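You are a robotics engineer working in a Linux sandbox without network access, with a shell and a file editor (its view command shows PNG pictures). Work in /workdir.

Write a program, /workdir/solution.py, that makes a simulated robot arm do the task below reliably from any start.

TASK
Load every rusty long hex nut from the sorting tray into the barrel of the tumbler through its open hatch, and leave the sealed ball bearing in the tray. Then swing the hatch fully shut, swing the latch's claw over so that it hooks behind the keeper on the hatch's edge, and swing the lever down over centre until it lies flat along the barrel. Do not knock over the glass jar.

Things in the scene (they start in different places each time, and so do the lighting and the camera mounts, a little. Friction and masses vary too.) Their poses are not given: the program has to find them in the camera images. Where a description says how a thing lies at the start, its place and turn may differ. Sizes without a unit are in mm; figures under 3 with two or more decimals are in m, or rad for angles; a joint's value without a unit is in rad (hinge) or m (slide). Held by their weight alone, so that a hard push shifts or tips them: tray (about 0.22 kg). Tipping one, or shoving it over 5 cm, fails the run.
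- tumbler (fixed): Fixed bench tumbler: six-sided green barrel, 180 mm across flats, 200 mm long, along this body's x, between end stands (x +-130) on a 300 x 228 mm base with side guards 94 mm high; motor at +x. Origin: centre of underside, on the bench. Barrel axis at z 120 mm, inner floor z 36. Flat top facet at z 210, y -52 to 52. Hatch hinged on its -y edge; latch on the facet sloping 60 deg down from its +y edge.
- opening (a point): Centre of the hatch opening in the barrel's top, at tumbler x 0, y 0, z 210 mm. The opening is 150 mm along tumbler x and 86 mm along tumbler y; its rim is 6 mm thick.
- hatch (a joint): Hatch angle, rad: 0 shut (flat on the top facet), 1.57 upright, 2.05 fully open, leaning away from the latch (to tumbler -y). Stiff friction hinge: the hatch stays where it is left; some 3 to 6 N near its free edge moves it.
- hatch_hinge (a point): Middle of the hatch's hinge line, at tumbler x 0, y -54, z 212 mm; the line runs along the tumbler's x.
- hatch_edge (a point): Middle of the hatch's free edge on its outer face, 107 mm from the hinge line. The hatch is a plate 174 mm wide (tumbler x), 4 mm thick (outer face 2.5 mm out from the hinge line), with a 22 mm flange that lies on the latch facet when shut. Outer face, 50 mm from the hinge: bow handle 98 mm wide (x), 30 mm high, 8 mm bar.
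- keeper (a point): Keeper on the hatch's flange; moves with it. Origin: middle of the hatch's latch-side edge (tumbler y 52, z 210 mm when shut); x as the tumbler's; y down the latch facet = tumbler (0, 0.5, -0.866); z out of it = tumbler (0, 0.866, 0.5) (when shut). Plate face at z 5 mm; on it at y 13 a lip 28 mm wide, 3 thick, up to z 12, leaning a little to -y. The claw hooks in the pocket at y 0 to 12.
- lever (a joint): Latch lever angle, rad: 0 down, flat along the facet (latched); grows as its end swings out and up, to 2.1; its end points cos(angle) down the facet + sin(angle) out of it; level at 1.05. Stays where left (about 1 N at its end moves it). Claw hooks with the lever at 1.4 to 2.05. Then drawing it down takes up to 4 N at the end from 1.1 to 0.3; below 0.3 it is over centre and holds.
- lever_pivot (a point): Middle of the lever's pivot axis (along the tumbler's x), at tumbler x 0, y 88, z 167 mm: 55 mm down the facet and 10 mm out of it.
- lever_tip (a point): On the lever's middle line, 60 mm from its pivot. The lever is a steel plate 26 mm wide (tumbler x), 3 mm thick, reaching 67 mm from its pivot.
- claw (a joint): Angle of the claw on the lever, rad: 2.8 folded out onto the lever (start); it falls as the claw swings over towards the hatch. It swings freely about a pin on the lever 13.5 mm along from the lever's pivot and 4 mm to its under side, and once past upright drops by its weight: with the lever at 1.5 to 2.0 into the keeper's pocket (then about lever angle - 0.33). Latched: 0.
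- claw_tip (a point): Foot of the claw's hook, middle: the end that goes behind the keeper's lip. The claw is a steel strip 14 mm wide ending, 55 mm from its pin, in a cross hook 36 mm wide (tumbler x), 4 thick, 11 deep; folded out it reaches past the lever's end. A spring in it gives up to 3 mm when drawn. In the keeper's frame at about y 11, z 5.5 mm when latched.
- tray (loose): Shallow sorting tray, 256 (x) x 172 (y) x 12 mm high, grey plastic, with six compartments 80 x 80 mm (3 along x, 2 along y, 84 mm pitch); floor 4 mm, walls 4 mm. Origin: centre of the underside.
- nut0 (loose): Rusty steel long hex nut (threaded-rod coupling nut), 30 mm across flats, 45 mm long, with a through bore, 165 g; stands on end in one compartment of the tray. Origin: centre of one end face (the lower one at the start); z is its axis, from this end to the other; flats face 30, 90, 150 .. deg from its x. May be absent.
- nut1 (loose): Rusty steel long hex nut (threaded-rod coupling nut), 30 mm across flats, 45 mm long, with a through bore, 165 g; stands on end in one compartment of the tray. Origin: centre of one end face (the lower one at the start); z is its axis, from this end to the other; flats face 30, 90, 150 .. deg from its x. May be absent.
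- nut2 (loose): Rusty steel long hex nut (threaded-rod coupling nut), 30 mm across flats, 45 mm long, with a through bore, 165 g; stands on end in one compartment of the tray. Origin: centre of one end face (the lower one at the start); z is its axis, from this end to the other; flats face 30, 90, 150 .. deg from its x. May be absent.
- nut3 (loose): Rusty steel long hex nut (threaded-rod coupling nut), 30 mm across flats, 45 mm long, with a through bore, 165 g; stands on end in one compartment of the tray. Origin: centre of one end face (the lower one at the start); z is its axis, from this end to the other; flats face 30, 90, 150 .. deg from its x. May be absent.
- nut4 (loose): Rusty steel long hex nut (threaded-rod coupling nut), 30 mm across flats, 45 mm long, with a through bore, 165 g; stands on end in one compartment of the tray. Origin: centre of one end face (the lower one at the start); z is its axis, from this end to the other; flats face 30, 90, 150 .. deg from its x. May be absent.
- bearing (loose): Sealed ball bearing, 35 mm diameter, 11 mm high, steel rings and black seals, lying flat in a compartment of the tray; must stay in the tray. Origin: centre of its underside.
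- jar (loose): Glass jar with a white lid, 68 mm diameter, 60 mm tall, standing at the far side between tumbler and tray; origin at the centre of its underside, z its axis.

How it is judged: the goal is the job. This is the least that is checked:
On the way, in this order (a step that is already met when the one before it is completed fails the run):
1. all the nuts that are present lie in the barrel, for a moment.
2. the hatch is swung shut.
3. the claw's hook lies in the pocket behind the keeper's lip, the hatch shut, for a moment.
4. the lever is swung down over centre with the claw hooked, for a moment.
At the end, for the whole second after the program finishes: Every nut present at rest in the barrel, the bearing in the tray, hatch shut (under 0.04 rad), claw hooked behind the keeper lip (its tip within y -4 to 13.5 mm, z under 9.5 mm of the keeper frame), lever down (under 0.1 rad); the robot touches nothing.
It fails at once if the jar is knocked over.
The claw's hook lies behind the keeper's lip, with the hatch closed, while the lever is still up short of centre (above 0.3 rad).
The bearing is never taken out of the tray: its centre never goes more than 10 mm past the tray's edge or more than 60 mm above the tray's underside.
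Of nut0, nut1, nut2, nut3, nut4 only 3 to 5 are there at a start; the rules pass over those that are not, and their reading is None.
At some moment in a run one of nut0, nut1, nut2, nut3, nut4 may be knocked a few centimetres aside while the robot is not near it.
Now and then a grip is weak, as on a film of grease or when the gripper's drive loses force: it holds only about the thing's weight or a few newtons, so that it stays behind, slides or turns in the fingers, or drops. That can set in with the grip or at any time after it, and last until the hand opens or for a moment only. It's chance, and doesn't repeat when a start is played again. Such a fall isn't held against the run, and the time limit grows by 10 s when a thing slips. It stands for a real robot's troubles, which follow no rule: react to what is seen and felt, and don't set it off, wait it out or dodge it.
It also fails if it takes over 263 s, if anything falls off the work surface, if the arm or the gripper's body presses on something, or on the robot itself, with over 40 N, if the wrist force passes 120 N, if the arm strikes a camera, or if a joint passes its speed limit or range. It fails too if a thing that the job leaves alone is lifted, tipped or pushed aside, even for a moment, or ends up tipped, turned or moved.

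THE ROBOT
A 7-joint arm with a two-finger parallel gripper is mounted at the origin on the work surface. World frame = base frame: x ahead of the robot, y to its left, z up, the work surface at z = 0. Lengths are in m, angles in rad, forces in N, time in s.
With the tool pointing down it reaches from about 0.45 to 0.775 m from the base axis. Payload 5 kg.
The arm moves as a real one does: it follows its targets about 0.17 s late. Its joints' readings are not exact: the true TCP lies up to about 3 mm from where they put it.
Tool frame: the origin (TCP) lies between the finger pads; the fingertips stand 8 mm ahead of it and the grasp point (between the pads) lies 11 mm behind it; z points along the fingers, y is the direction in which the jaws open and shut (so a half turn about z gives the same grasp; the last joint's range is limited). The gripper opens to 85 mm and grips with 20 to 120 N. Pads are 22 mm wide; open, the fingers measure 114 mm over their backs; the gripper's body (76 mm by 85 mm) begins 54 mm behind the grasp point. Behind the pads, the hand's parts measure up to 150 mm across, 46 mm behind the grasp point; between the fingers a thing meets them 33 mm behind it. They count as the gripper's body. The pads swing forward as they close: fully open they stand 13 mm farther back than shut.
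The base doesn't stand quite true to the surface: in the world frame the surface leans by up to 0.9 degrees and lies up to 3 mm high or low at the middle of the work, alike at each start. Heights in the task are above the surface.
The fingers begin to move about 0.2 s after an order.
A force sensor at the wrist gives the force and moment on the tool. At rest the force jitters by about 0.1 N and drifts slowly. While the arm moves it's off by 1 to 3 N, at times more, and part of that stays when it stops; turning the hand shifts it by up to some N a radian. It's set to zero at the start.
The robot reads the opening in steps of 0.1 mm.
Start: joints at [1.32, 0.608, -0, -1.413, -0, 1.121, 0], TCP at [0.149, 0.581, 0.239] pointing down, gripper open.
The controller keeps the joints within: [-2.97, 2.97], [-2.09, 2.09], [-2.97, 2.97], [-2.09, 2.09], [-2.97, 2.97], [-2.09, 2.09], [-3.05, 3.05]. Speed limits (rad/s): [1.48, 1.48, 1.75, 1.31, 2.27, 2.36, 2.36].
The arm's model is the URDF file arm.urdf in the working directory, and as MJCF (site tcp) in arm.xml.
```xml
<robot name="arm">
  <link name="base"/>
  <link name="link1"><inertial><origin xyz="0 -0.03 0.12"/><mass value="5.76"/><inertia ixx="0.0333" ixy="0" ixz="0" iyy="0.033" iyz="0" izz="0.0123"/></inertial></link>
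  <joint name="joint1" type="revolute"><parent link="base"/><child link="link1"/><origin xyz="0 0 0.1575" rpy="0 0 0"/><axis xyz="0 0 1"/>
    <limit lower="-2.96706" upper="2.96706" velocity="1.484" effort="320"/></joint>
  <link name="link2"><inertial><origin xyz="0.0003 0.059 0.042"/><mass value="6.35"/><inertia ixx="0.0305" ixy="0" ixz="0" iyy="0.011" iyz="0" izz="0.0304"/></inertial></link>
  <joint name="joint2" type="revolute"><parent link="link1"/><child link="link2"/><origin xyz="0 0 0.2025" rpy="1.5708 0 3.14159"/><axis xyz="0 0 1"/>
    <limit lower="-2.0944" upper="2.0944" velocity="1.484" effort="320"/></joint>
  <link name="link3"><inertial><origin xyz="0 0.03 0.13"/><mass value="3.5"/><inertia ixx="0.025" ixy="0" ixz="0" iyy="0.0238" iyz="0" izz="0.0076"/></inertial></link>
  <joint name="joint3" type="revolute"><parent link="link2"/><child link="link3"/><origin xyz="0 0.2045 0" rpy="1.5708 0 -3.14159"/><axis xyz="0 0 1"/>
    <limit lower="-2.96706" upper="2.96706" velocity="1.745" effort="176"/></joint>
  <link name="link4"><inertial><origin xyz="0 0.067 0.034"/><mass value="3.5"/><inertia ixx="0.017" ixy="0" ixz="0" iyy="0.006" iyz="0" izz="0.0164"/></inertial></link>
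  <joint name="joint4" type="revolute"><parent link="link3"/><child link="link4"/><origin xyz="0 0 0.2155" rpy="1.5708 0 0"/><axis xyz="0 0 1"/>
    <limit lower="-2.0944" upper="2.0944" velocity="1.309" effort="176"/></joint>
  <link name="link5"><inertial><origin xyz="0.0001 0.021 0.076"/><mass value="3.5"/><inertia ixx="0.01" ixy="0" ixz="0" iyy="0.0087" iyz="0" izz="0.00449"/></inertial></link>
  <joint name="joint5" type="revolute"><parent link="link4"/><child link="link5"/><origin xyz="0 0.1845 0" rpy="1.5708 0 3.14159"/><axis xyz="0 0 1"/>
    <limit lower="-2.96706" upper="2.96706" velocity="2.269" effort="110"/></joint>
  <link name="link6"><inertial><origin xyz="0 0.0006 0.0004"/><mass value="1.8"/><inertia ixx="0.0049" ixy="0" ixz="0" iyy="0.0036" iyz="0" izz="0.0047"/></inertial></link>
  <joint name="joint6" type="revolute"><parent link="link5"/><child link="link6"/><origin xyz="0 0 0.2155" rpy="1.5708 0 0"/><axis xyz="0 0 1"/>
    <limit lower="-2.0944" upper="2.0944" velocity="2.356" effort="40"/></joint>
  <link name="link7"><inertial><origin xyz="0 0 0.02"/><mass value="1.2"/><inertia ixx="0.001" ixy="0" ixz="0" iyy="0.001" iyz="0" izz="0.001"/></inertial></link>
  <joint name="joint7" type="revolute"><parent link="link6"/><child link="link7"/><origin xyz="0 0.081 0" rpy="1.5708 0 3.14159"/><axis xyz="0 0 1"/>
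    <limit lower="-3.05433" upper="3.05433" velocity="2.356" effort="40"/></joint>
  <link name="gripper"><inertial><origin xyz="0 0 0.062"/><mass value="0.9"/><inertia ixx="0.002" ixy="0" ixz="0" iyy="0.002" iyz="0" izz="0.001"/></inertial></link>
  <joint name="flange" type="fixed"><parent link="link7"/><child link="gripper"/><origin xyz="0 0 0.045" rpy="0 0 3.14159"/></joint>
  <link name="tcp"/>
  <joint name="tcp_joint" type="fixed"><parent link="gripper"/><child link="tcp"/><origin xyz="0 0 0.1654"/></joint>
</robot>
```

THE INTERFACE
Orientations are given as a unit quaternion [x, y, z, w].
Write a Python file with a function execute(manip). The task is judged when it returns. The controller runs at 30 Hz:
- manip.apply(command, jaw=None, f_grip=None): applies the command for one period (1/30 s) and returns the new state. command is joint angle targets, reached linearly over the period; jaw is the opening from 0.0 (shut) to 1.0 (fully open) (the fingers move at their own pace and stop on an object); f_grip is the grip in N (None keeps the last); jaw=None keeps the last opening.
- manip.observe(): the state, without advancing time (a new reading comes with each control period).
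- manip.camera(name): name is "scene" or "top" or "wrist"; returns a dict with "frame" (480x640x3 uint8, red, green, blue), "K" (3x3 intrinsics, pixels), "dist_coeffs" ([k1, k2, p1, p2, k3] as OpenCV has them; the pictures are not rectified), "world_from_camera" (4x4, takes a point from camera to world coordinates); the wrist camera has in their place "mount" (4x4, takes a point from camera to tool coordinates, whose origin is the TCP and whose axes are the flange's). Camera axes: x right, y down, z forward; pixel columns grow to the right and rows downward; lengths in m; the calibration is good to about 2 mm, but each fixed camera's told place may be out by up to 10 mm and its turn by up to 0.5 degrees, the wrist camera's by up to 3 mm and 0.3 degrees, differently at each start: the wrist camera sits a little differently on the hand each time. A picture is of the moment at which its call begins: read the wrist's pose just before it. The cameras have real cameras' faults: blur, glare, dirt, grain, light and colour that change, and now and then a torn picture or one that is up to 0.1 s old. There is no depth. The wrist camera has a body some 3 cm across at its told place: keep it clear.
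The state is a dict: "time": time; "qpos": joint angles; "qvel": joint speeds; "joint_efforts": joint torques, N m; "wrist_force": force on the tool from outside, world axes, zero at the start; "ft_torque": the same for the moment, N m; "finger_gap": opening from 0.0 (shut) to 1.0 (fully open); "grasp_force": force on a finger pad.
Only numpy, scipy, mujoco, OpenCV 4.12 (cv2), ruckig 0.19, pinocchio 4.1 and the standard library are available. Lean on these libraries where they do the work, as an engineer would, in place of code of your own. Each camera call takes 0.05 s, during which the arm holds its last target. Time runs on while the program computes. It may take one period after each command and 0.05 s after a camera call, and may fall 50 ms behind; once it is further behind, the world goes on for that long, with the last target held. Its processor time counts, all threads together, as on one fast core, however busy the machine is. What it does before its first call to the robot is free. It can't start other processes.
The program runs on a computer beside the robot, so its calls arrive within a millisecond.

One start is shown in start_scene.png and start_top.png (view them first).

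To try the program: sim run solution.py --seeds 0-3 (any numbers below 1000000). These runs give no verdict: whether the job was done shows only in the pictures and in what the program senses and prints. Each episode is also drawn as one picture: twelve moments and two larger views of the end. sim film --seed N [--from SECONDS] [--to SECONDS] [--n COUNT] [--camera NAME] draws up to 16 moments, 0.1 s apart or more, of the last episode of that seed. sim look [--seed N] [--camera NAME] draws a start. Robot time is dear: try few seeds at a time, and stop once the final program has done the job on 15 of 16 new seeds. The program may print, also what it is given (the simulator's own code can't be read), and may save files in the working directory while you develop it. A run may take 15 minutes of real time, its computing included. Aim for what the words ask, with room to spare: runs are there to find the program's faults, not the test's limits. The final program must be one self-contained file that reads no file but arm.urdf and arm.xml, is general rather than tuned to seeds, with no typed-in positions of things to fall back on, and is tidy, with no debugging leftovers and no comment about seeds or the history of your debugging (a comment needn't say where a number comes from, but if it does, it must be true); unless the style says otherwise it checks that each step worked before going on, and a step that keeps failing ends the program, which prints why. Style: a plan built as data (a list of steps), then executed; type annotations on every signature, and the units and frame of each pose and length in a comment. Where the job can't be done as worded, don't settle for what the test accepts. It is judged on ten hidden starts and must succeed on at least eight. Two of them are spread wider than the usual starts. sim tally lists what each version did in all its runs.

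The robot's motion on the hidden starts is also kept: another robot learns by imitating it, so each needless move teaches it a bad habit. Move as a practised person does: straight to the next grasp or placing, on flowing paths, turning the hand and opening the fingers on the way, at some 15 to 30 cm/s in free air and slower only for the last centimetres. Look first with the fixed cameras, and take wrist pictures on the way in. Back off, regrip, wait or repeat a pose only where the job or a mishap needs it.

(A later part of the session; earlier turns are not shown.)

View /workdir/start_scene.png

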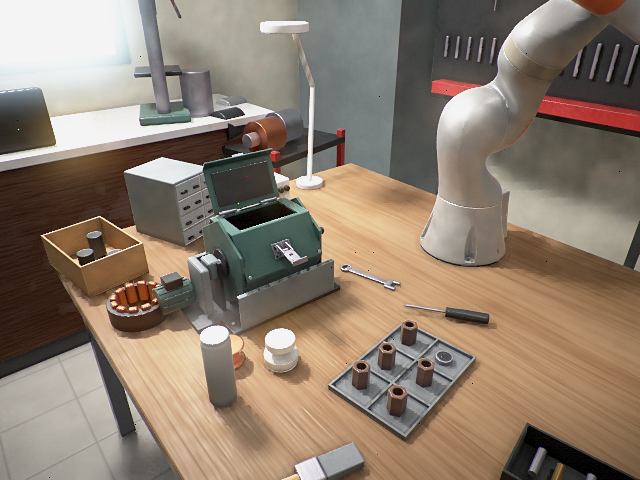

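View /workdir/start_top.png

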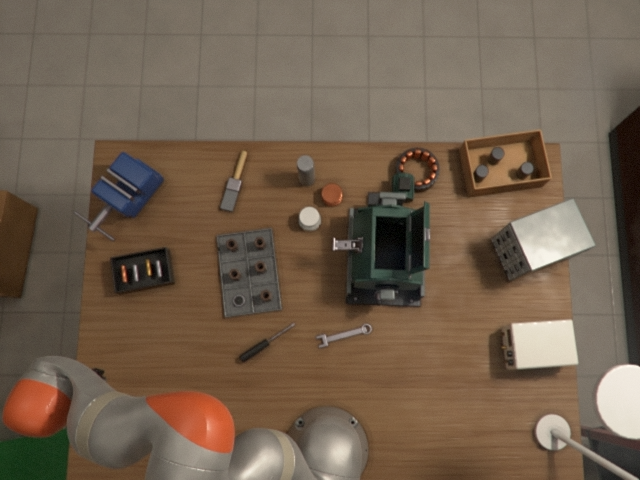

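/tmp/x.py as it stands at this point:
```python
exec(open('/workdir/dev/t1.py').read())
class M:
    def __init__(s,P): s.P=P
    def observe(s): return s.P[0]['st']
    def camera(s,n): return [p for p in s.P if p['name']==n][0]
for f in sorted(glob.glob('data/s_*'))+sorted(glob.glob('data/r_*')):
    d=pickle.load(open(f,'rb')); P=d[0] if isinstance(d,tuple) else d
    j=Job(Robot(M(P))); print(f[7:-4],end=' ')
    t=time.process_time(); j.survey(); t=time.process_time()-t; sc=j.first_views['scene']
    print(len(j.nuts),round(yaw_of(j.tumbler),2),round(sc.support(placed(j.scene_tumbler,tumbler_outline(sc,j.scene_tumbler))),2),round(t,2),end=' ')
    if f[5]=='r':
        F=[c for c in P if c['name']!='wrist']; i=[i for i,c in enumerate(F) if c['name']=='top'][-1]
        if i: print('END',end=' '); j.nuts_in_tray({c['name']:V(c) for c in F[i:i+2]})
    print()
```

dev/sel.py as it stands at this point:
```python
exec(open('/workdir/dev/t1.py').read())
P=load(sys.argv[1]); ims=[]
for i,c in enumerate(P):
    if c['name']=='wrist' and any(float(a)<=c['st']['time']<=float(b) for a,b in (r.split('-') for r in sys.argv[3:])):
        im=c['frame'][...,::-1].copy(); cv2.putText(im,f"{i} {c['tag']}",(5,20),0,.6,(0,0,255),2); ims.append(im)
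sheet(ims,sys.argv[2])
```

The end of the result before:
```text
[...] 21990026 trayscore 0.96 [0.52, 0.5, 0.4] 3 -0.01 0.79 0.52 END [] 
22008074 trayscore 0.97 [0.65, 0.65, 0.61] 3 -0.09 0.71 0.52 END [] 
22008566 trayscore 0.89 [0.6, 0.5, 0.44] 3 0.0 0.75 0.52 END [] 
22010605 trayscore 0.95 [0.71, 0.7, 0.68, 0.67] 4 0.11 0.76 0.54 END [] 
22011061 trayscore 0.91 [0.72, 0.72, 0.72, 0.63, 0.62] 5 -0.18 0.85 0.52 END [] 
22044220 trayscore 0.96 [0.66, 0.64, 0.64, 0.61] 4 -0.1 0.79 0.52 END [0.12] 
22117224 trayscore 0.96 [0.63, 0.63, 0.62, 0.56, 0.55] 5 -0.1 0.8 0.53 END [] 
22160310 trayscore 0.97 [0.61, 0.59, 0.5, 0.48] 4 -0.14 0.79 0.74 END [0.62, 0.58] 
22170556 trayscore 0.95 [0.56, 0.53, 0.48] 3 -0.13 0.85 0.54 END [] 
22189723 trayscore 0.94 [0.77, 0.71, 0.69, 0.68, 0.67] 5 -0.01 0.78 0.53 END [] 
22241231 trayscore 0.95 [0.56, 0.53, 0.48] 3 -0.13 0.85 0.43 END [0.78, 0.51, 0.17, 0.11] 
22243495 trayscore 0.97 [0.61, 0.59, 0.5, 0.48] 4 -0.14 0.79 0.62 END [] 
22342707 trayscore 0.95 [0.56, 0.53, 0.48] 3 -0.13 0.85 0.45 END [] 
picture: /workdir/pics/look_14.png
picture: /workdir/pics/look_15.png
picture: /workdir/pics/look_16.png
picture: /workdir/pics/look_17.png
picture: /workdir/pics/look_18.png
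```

```bash
cd /workdir && python -c "
import cv2,numpy as np
I=[cv2.resize(cv2.imread(f'pics/look_{i}.png'),(640,480)) for i in range(14,19)]; I.append(I[0]*0)
cv2.imwrite('/tmp/a.png',np.vstack([np.hstack(I[:3]),np.hstack(I[3:])]))"
```

View /tmp/a.png

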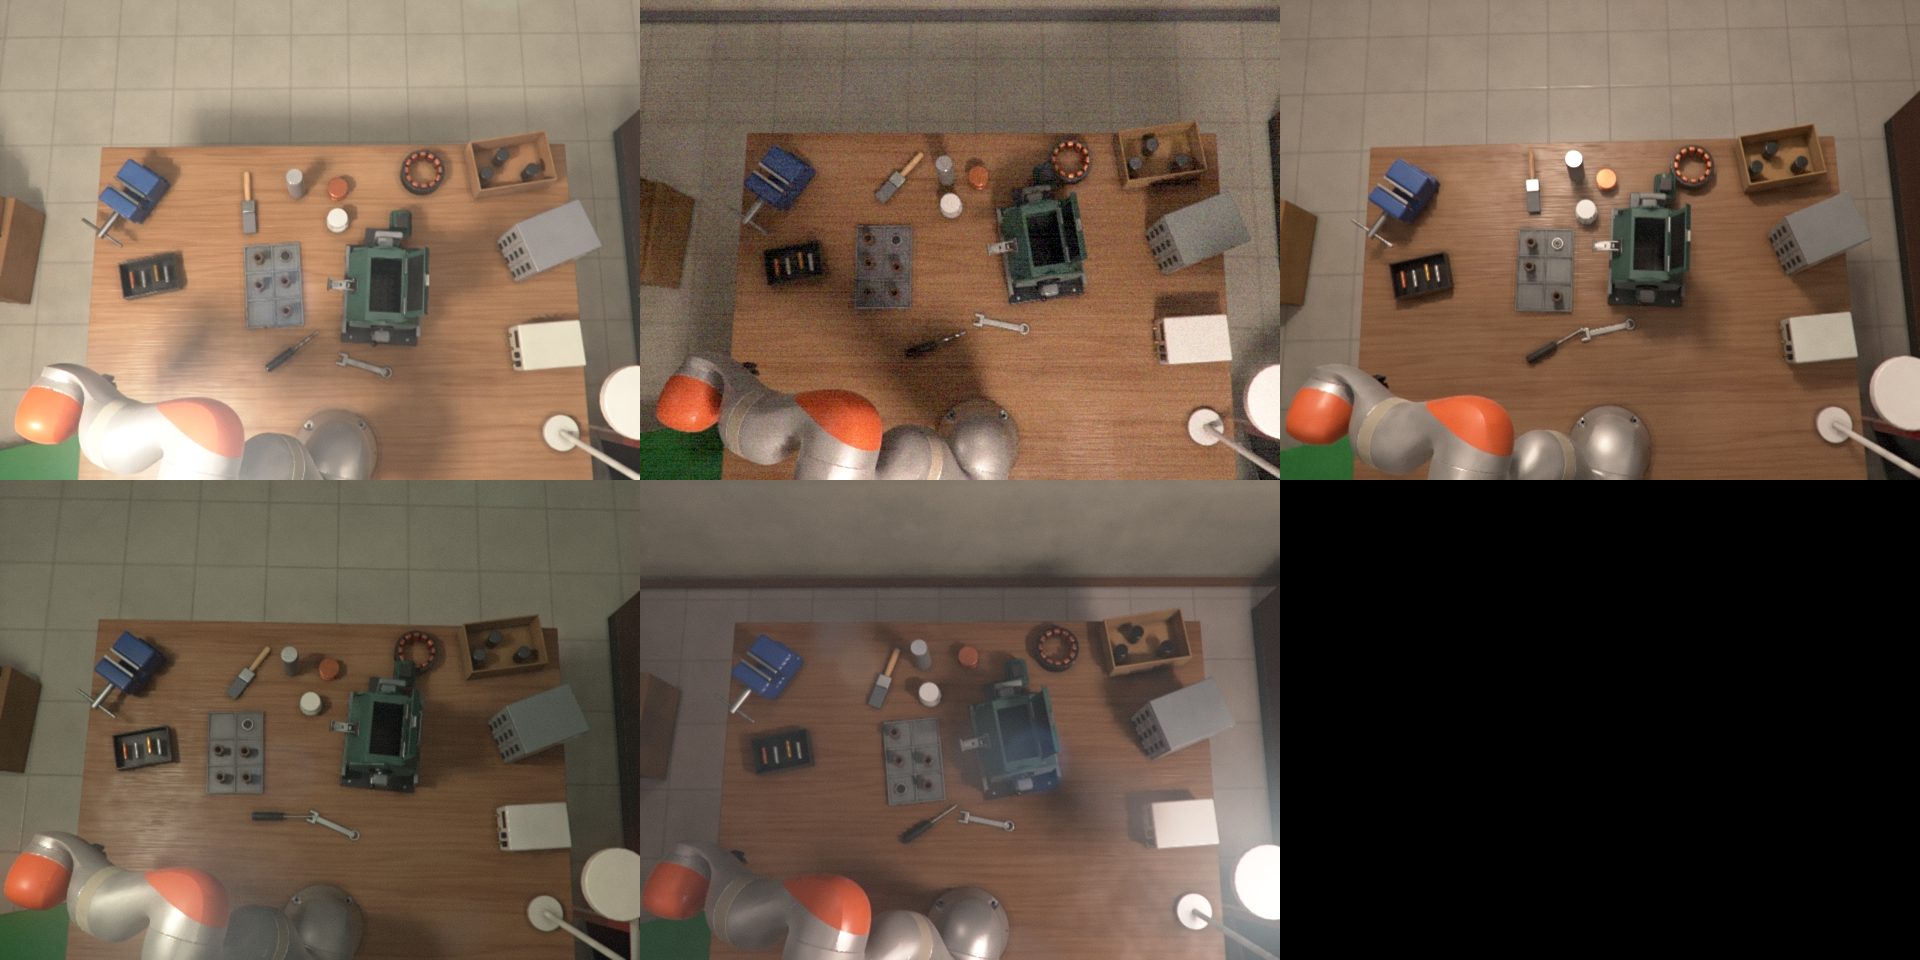

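```bash
cd /workdir && sim run dev/run.py --seeds 307,404,411 2>&1 | grep -v "^ *\(tray\|jar\|likely\)\|loaded$" | cut -c1-200
```

```text
seed 307: ran (49.08 s, 0.06 s of it while the program computed)
  peaks (forces smoothed over 0.04 s; joint_speed as a share of its limit): {'wrist_N': 27.66, 'joint_speed': 0.59}
  printed:
    2.1 nuts [(462, 222, 25, 'S', 0.88), (377, 205, 25, 'S', 0.78), (458, 297, 25, 'S', 0.72), (365, 293, 25, 'S', 0.72)] 1
    2.5 nuts [(457, 300, 25, 'S', 0.84), (377, 205, 25, 'S', 0.83), (464, 222, 25, 'S', 0.81), (364, 293, 25, 'S', 0.66)] 1
    3.7 grip 0.029129918032786885 48.721031988970935 [0.377 0.205 0.027 2.063 0.   ]
    tumbler [11.397  2.728 -2.679] [ 0.001 -0.002  1.   ] [ 0.486 -0.241 -0.003] 0.8262287378311157
    9.7 nuts [(456, 300, 25, 'S', 0.72), (463, 222, 25, 'S', 0.71), (541, 230, 25, 'S', 0.69)] 1
    10.0 nuts [(463, 222, 25, 'S', 0.77), (456, 299, 25, 'S', 0.73)] 2
    11.2 grip 0.02901744730679157 48.9357701735571 [0.463 0.222 0.027 2.126 0.   ]
    16.6 nuts [(541, 228, 26, 'S', 0.7)] 2
    16.9 nuts [(542, 228, 26, 'S', 0.83), (456, 299, 26, 'S', 0.81)] 1
    18.2 grip 0.029129918032786885 49.45755151798949 [0.542 0.228 0.028 2.044 0.   ]
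    23.8 nuts [(456, 299, 25, 'S', 0.71), (365, 293, 25, 'S', 0.68)] 0
    24.1 nuts [(457, 298, 25, 'S', 0.82), (366, 293, 25, 'S', 0.66)] 0
    25.3 grip 0.029129918032786885 49.05415551736951 [0.457 0.298 0.027 1.809 0.   ]
    31.2 nuts [(365, 295, 25, 'S', 0.72)] 0
    31.5 nuts [(365, 294, 25, 'S', 0.69)] 0
    32.8 grip 0.02901744730679157 48.825640585273504 [0.365 0.294 0.027 1.783 0.   ]
    39.8 press [-4.178  2.523 20.952] [  0.147  29.71  222.232]
    latch [ 0.078 -0.025 -0.001] 0.7580903768539429
    lever False 1.05 0.5304986
    latch [ 0.158 -0.261  0.003] 0.8032862544059753
    hooked 0.66069186 0.388454
    46.3 press [-4.027  6.114  8.647] [  0.053 122.743 129.216]
    flat -0.020779412710891232
    final 0.5141876935958862 0.3002837896347046 0.9191204309463501
    Done: 5 nuts loaded, hatch shut, latch fastened.
    r_22439942
seed 404: ran (39.13 s, 0.07 s of it while the program computed)
  peaks (forces smoothed over 0.04 s; joint_speed as a share of its limit): {'wrist_N': 30.3, 'joint_speed': 0.56}
  printed:
    2.5 nuts [(407, 145, 24, 'S', 0.89), (497, 150, 25, 'S', 0.81), (570, 231, 25, 'S', 0.76), (485, 227, 25, 'S', 0.68)] 0
    2.8 nuts [(410, 146, 18, 'S', 0.89), (499, 150, 18, 'S', 0.86), (569, 230, 19, 'S', 0.83), (487, 227, 19, 'S', 0.77)] 0
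    4.1 grip 0.029242388758782205 49.392305585570284 [0.499 0.15  0.02  1.438 0.   ]
    tumbler [ 1.068 -2.134 -3.631] [-0.     0.001  1.   ] [ 0.459 -0.142 -0.004] 0.7486063241958618
    9.1 nuts [(407, 144, 19, 'S', 0.77)] 2
    9.4 nuts [(407, 143, 19, 'S', 0.89)] 2
    10.6 grip 0.029242388758782205 49.00527552641506 [0.407 0.143 0.021 1.051 0.   ]
    15.2 nuts [(572, 231, 19, 'S', 0.78), (485, 225, 19, 'S', 0.69)] 0
    15.6 nuts [(485, 223, 15, 'S', 0.82), (574, 228, 15, 'S', 0.61)] 0
    16.8 grip 0.029354859484777517 49.38661605119705 [0.485 0.223 0.017 1.193 0.   ]
    21.7 nuts [(570, 230, 15, 'S', 0.73)] 0
    22.0 nuts [(571, 228, 15, 'S', 0.74)] 0
    23.2 grip 0.030029683840749416 30.511417547240853 [0.571 0.228 0.017 1.754 0.   ]
    29.6 press [-3.749  1.001 21.796] [  0.116  29.675 223.825]
    latch [1.933 0.65  0.001] 0.558620274066925
    lever False 0.9299999999999999 0.5275182
    latch [-1.642 -0.45   0.019] 0.7495282888412476
    hooked 0.37006962 0.41421178
    hooked 0.36975688 0.3307005
    36.4 press [-1.383  7.248  9.165] [  0.052 123.166 129.454]
    flat -0.011604051339516808
    final 0.5209536552429199 0.2386510819196701 0.6016227602958679
    Done: 4 nuts loaded, hatch shut, latch fastened.
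    r_22436158
seed 411: ran (39.27 s, 0.13 s of it while the program computed)
  peaks (forces smoothed over 0.04 s; joint_speed as a share of its limit): {'wrist_N': 19.08, 'joint_speed': 0.57}
  printed:
    2.6 nuts [(577, 221, 24, 'S', 0.81), (414, 115, 23, 'S', 0.79), (490, 116, 23, 'S', 0.78), (491, 204, 23, 'S', 0.66)] 0
    3.0 nuts [(414, 116, 24, 'S', 0.88), (490, 117, 24, 'S', 0.87), (490, 206, 24, 'S', 0.84)] 1
    4.2 grip 0.02901744730679157 49.010214381851256 [0.49  0.117 0.026 1.529 0.   ]
    tumbler [ 0.195 20.641  2.15 ] [-0.001  0.005  1.   ] [ 0.54  -0.142  0.002] 0.7946626543998718
    9.1 nuts [(411, 123, 24, 'S', 0.77), (483, 211, 24, 'S', 0.74)] 1
    9.4 nuts [(490, 206, 24, 'S', 0.9), (415, 117, 24, 'S', 0.84)] 1
    9.6 nuts [(415, 117, 24, 'S', 0.83)] 2
    10.8 grip 0.029129918032786885 48.741889083758 [0.415 0.117 0.026 1.988 0.   ]
    15.3 nuts [(576, 222, 24, 'S', 0.82), (489, 204, 24, 'S', 0.77)] 0
    15.7 nuts [(490, 205, 24, 'S', 0.88), (576, 221, 24, 'S', 0.86)] 0
    16.9 grip 0.029129918032786885 48.94539451226592 [0.49  0.205 0.026 1.327 0.   ]
    21.6 nuts [(576, 221, 24, 'S', 0.75)] 0
    21.9 nuts [(577, 221, 24, 'S', 0.84)] 0
    23.1 grip 0.029129918032786885 49.53434692695737 [0.577 0.221 0.026 2.129 0.   ]
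    29.9 press [-2.32   0.608 10.018] [  0.056  29.759 218.838]
    latch [0.32  1.591 0.012] 0.8614778518676758
    lever False 0.87 0.57841015
    latch [-0.244  3.299  0.005] 0.8689490556716919
    hooked 0.64203674 0.41569102
    36.5 press [-4.828  6.075  8.389] [  0.046 123.138 129.455]
    flat -0.012003791469519687
    final 0.5566177368164062 0.2138954997062683 0.9340977072715759
    Done: 4 nuts loaded, hatch shut, latch fastened.
    r_22436742
seed 307 drawn, picture: /workdir/pics/film_86_307.png
seed 404 drawn, picture: /workdir/pics/film_86_404.png
seed 411 drawn, picture: /workdir/pics/film_86_411.png
3 run
```

```bash
cd /workdir && cat > /tmp/x.py <<'E'
exec(open('/workdir/dev/t1.py').read())
P=load('r_22436158'); ims=[]
for i,c in enumerate(P):
    if c['name']!='wrist': continue
    t=c['st']['time']; v=V(c)
    if 2<t<23 and not c['holding']:
        tr=locate(v, tray_outline(), c['tray'], TRAY_HEIGHT, TRAY_HALF,(0.01, 0.01, 0.003, 0.003, 0.003, 0.1))
        print(i,t,c['tray'][:3,3]*1e3,tr[:3,3]*1e3,tr[:3,2],v.support(placed(tr,tray_outline())),np.isfinite(v.edge_match(placed(tr,tray_outline()))).mean())
        if t<16: im=big(c,1); dots(im,v,placed(tr,tray_outline())); cv2.putText(im,f"{i} {c['tag']}",(5,20),0,.6,(0,0,255),2); ims.append(im)
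    if 29<t<35:
        lv=np.arange(1.5,2.06,.02); h,f=(latch_scores(v,c['tum'],lv,s,2.5) for s in (True,False)); print(i,t,h.max(),lv[h.argmax()],f.max(),lv[f.argmax()])
        im=big(c,1); eye=to_inner(c['tum'],v.frame[:3,3]); l=lv[h.argmax()]
        if t>32: dots(im,v,placed(c['tum'],np.vstack([lever_outline(l),claw_outline(eye,l,l-.33)]))); ims.append(im)
sheet(ims,'/tmp/a.png')
E
python /tmp/x.py
```

View /tmp/a.png

```text
3 2.4833 [485.7   192.649   0.001] [490.849 187.381  -1.816] [-0.001 -0.001  1.   ] 0.8387967944145203 0.9201680672268907
4 2.8333 [490.849 187.381  -1.816] [492.872 187.604  -7.604] [-0.002 -0.001  1.   ] 0.6406829953193665 0.7983193277310925
6 9.0667 [492.872 187.604  -7.604] [491.786 184.337 -14.215] [-0.003 -0.001  1.   ] 0.8042533993721008 0.6470588235294118
7 9.4167 [492.872 187.604  -7.604] [491.944 181.731 -14.506] [-0.002 -0.002  1.   ] 0.7462977766990662 0.6218487394957983
8 15.2333 [492.872 187.604  -7.604] [494.888 192.231  -1.634] [-0.003 -0.     1.   ] 0.7003814578056335 0.865546218487395
9 15.55 [492.872 187.604  -7.604] [492.188 185.73  -11.724] [-0.002 -0.001  1.   ] 0.6651092171669006 0.6722689075630253
10 21.6667 [492.188 185.73  -11.724] [494.246 184.937 -12.994] [-0.001 -0.002  1.   ] 0.7888049483299255 0.9159663865546218
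11 22.0167 [492.188 185.73  -11.724] [494.587 182.644 -14.414] [-0.002 -0.003  1.   ] 0.725525438785553 0.6050420168067226
14 29.7 0.14857505 1.5 0.057363413 2.0000000000000004
16 30.5667 0.20717221 1.7200000000000002 0.20812672 1.7200000000000002
17 33.85 0.37006962 1.7000000000000002 0.41421178 1.7400000000000002
18 34.0667 0.36975688 1.7000000000000002 0.3307005 1.7400000000000002
```

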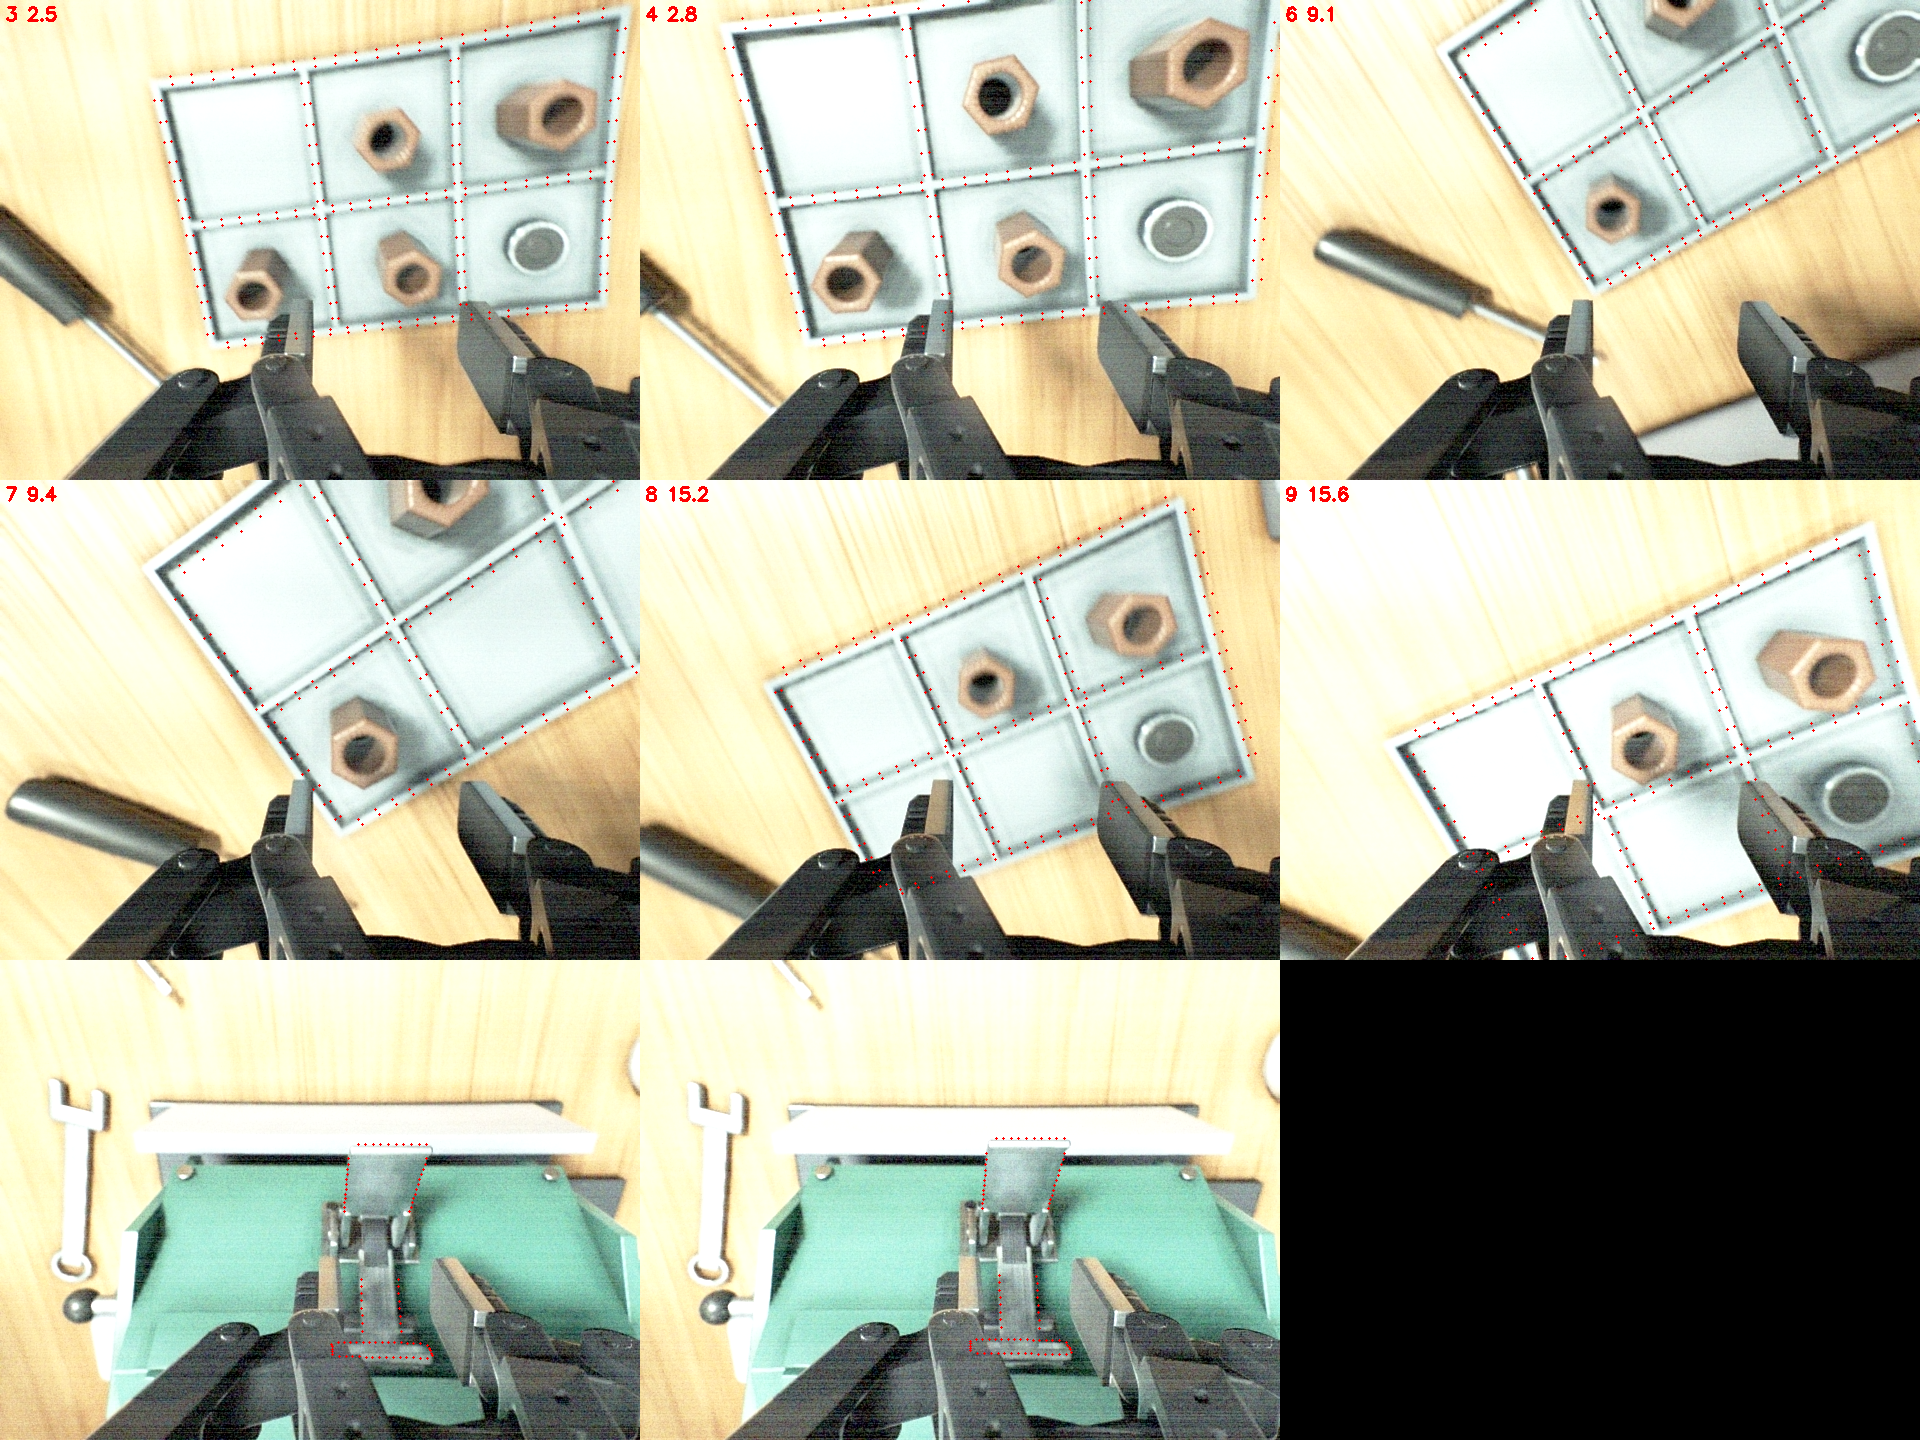

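```bash
cd /workdir && cat > /tmp/x.py <<'E'
exec(open('/workdir/dev/t1.py').read())
for f in sorted(glob.glob('data/r_*'))[3:]:
    P=load(f[5:-4]); zs=[]; hs=[]; first=None
    for i,c in enumerate(P):
        if c['name']!='wrist' or i<3: continue
        v=V(c); T=c['T']@np.linalg.inv(c['mount']); loc=to_inner(c['tum'],T[:3,3])
        if not c['holding'] and over_tray(c['tray'],T[:3,3],.03) and len(zs)<8 and loc[2]<.16:
            g=c['tray'].copy(); g[2,3]=0
            tr=locate(v, tray_outline(), g, TRAY_HEIGHT, TRAY_HALF,(0.01, 0.01, 0.002, 0.003, 0.003, 0.1))
            zs.append(f"{tr[2,3]*1e3:.0f}/{v.support(placed(tr,tray_outline())):.1f}")
        if abs(loc[0])<.005 and .06<loc[1]<.09 and .2<loc[2]<.235:
            lv=np.arange(1.0,2.1,.02); h=latch_scores(v,c['tum'],lv,True,2.5); l=lv[h.argmax()]; eye=to_inner(c['tum'],v.frame[:3,3])
            e=placed(c['tum'],claw_outline(eye,l,l-.33)); m=v.edge_match(e,2.5)
            hs.append(f"[{l:.2f} {h.max():.2f} claw {v.support(e,2.5):.2f} vis {np.isfinite(m).mean():.2f}]")
    print(f[7:-4],*zs,*hs)
E
python /tmp/x.py
```

```text
21971554 -2/0.9 -0/0.9 -1/0.9 -1/0.9
21976236 -1/0.9 -1/0.9 -1/0.8 -1/0.9 -1/0.9 -1/0.9
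21990026 -2/0.9 -1/0.9 -1/0.9 -1/0.9
22008074 -2/0.9 -1/0.9 -4/0.9 -1/0.9 -1/0.9 0/0.8 -1/0.9
22008566 -1/0.8 2/0.7 0/0.8 -1/0.8 -2/0.0
22010605 -3/0.8 -1/0.9 -1/0.9 -1/0.9 -3/0.8 -2/0.0 -1/0.9 -0/0.9
22011061 1/0.8 -1/0.8 -1/0.9 -3/0.9 -1/0.9 -1/0.8
22035643 -2/0.8 -2/0.9
22044220 -2/0.9 -1/0.9 -1/0.9 -0/0.0 -1/0.0 -1/0.0 -0/0.0 -0/0.8
22077293
22117224 -2/0.9 -1/0.9 1/0.0 -2/0.0 -1/0.8 -1/0.9 0/0.9 -1/0.8
22130325 -1/0.9 -1/0.9 -1/0.8 0/0.9 -0/0.9 -1/0.0 0/0.0 -0/0.7
22160310 -2/0.9 -1/0.9 -1/0.9 -1/0.9
22170556 -1/0.8 -2/0.0 -2/0.8 -3/0.8 -2/0.8 -3/0.8 -2/0.9 -2/0.8
22189723 -1/0.8 -1/0.9 -2/0.9 -1/0.9 -1/0.9 -1/0.9
22241231 -1/0.8 -2/0.0 -2/0.9 -3/0.0 -1/0.9 -0/0.9 -2/0.0 -3/0.0
22243495 -2/0.9 -1/0.9 -2/0.8 -1/0.9 -1/0.8 -1/0.8 -2/0.0 0/0.0
22342707 -1/0.8 -2/0.0 -2/0.0 -1/0.0 -1/0.9 -0/0.9 -2/0.0 0/0.8
22436158 -2/0.8 1/0.6 -3/0.9 -1/0.8 -2/0.7 -1/0.8 -1/0.8
22436742 -3/0.8 -2/0.9 -2/0.9 -2/0.9 -1/0.8 -1/0.8 -1/0.8 -2/0.9
22439942 -2/0.8 -2/0.0 -1/0.8 -1/0.9 -1/0.8 -1/0.9 -1/0.8 -1/0.9
```

```bash
cd /workdir && sed -i 's/if abs(loc\[0\])<.005 and .*/if .029<c["st"]["finger_gap"]*.085<.056 and abs(loc[0])<.005 and .04<loc[1]<.13 and .19<loc[2]<.245 and not c["holding"]:/; s/len(zs)<8/len(zs)<0/' /tmp/x.py && python /tmp/x.py
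```

```text
21971554
21976236
21990026 [1.76 0.51 claw 0.57 vis 0.83]
22008074 [1.72 0.58 claw 0.57 vis 0.81]
22008566 [1.76 0.64 claw 0.64 vis 0.81]
22010605 [1.76 0.52 claw 0.44 vis 0.83]
22011061 [1.80 0.66 claw 0.72 vis 0.83]
22035643
22044220
22077293 [1.72 0.44 claw 0.47 vis 0.81]
22117224 [1.76 0.65 claw 0.60 vis 0.83]
22130325
22160310
22170556 [1.76 0.67 claw 0.69 vis 0.81]
22189723 [1.72 0.46 claw 0.39 vis 0.83]
22241231
22243495 [1.76 0.60 claw 0.62 vis 0.83]
22342707 [1.88 0.23 claw 0.07 vis 1.00] [1.84 0.26 claw 0.11 vis 1.00] [1.76 0.67 claw 0.67 vis 0.81]
22436158 [1.70 0.37 claw 0.34 vis 0.80] [1.70 0.37 claw 0.37 vis 0.80]
22436742 [1.76 0.64 claw 0.58 vis 0.83]
22439942 [1.72 0.66 claw 0.60 vis 0.80]
```

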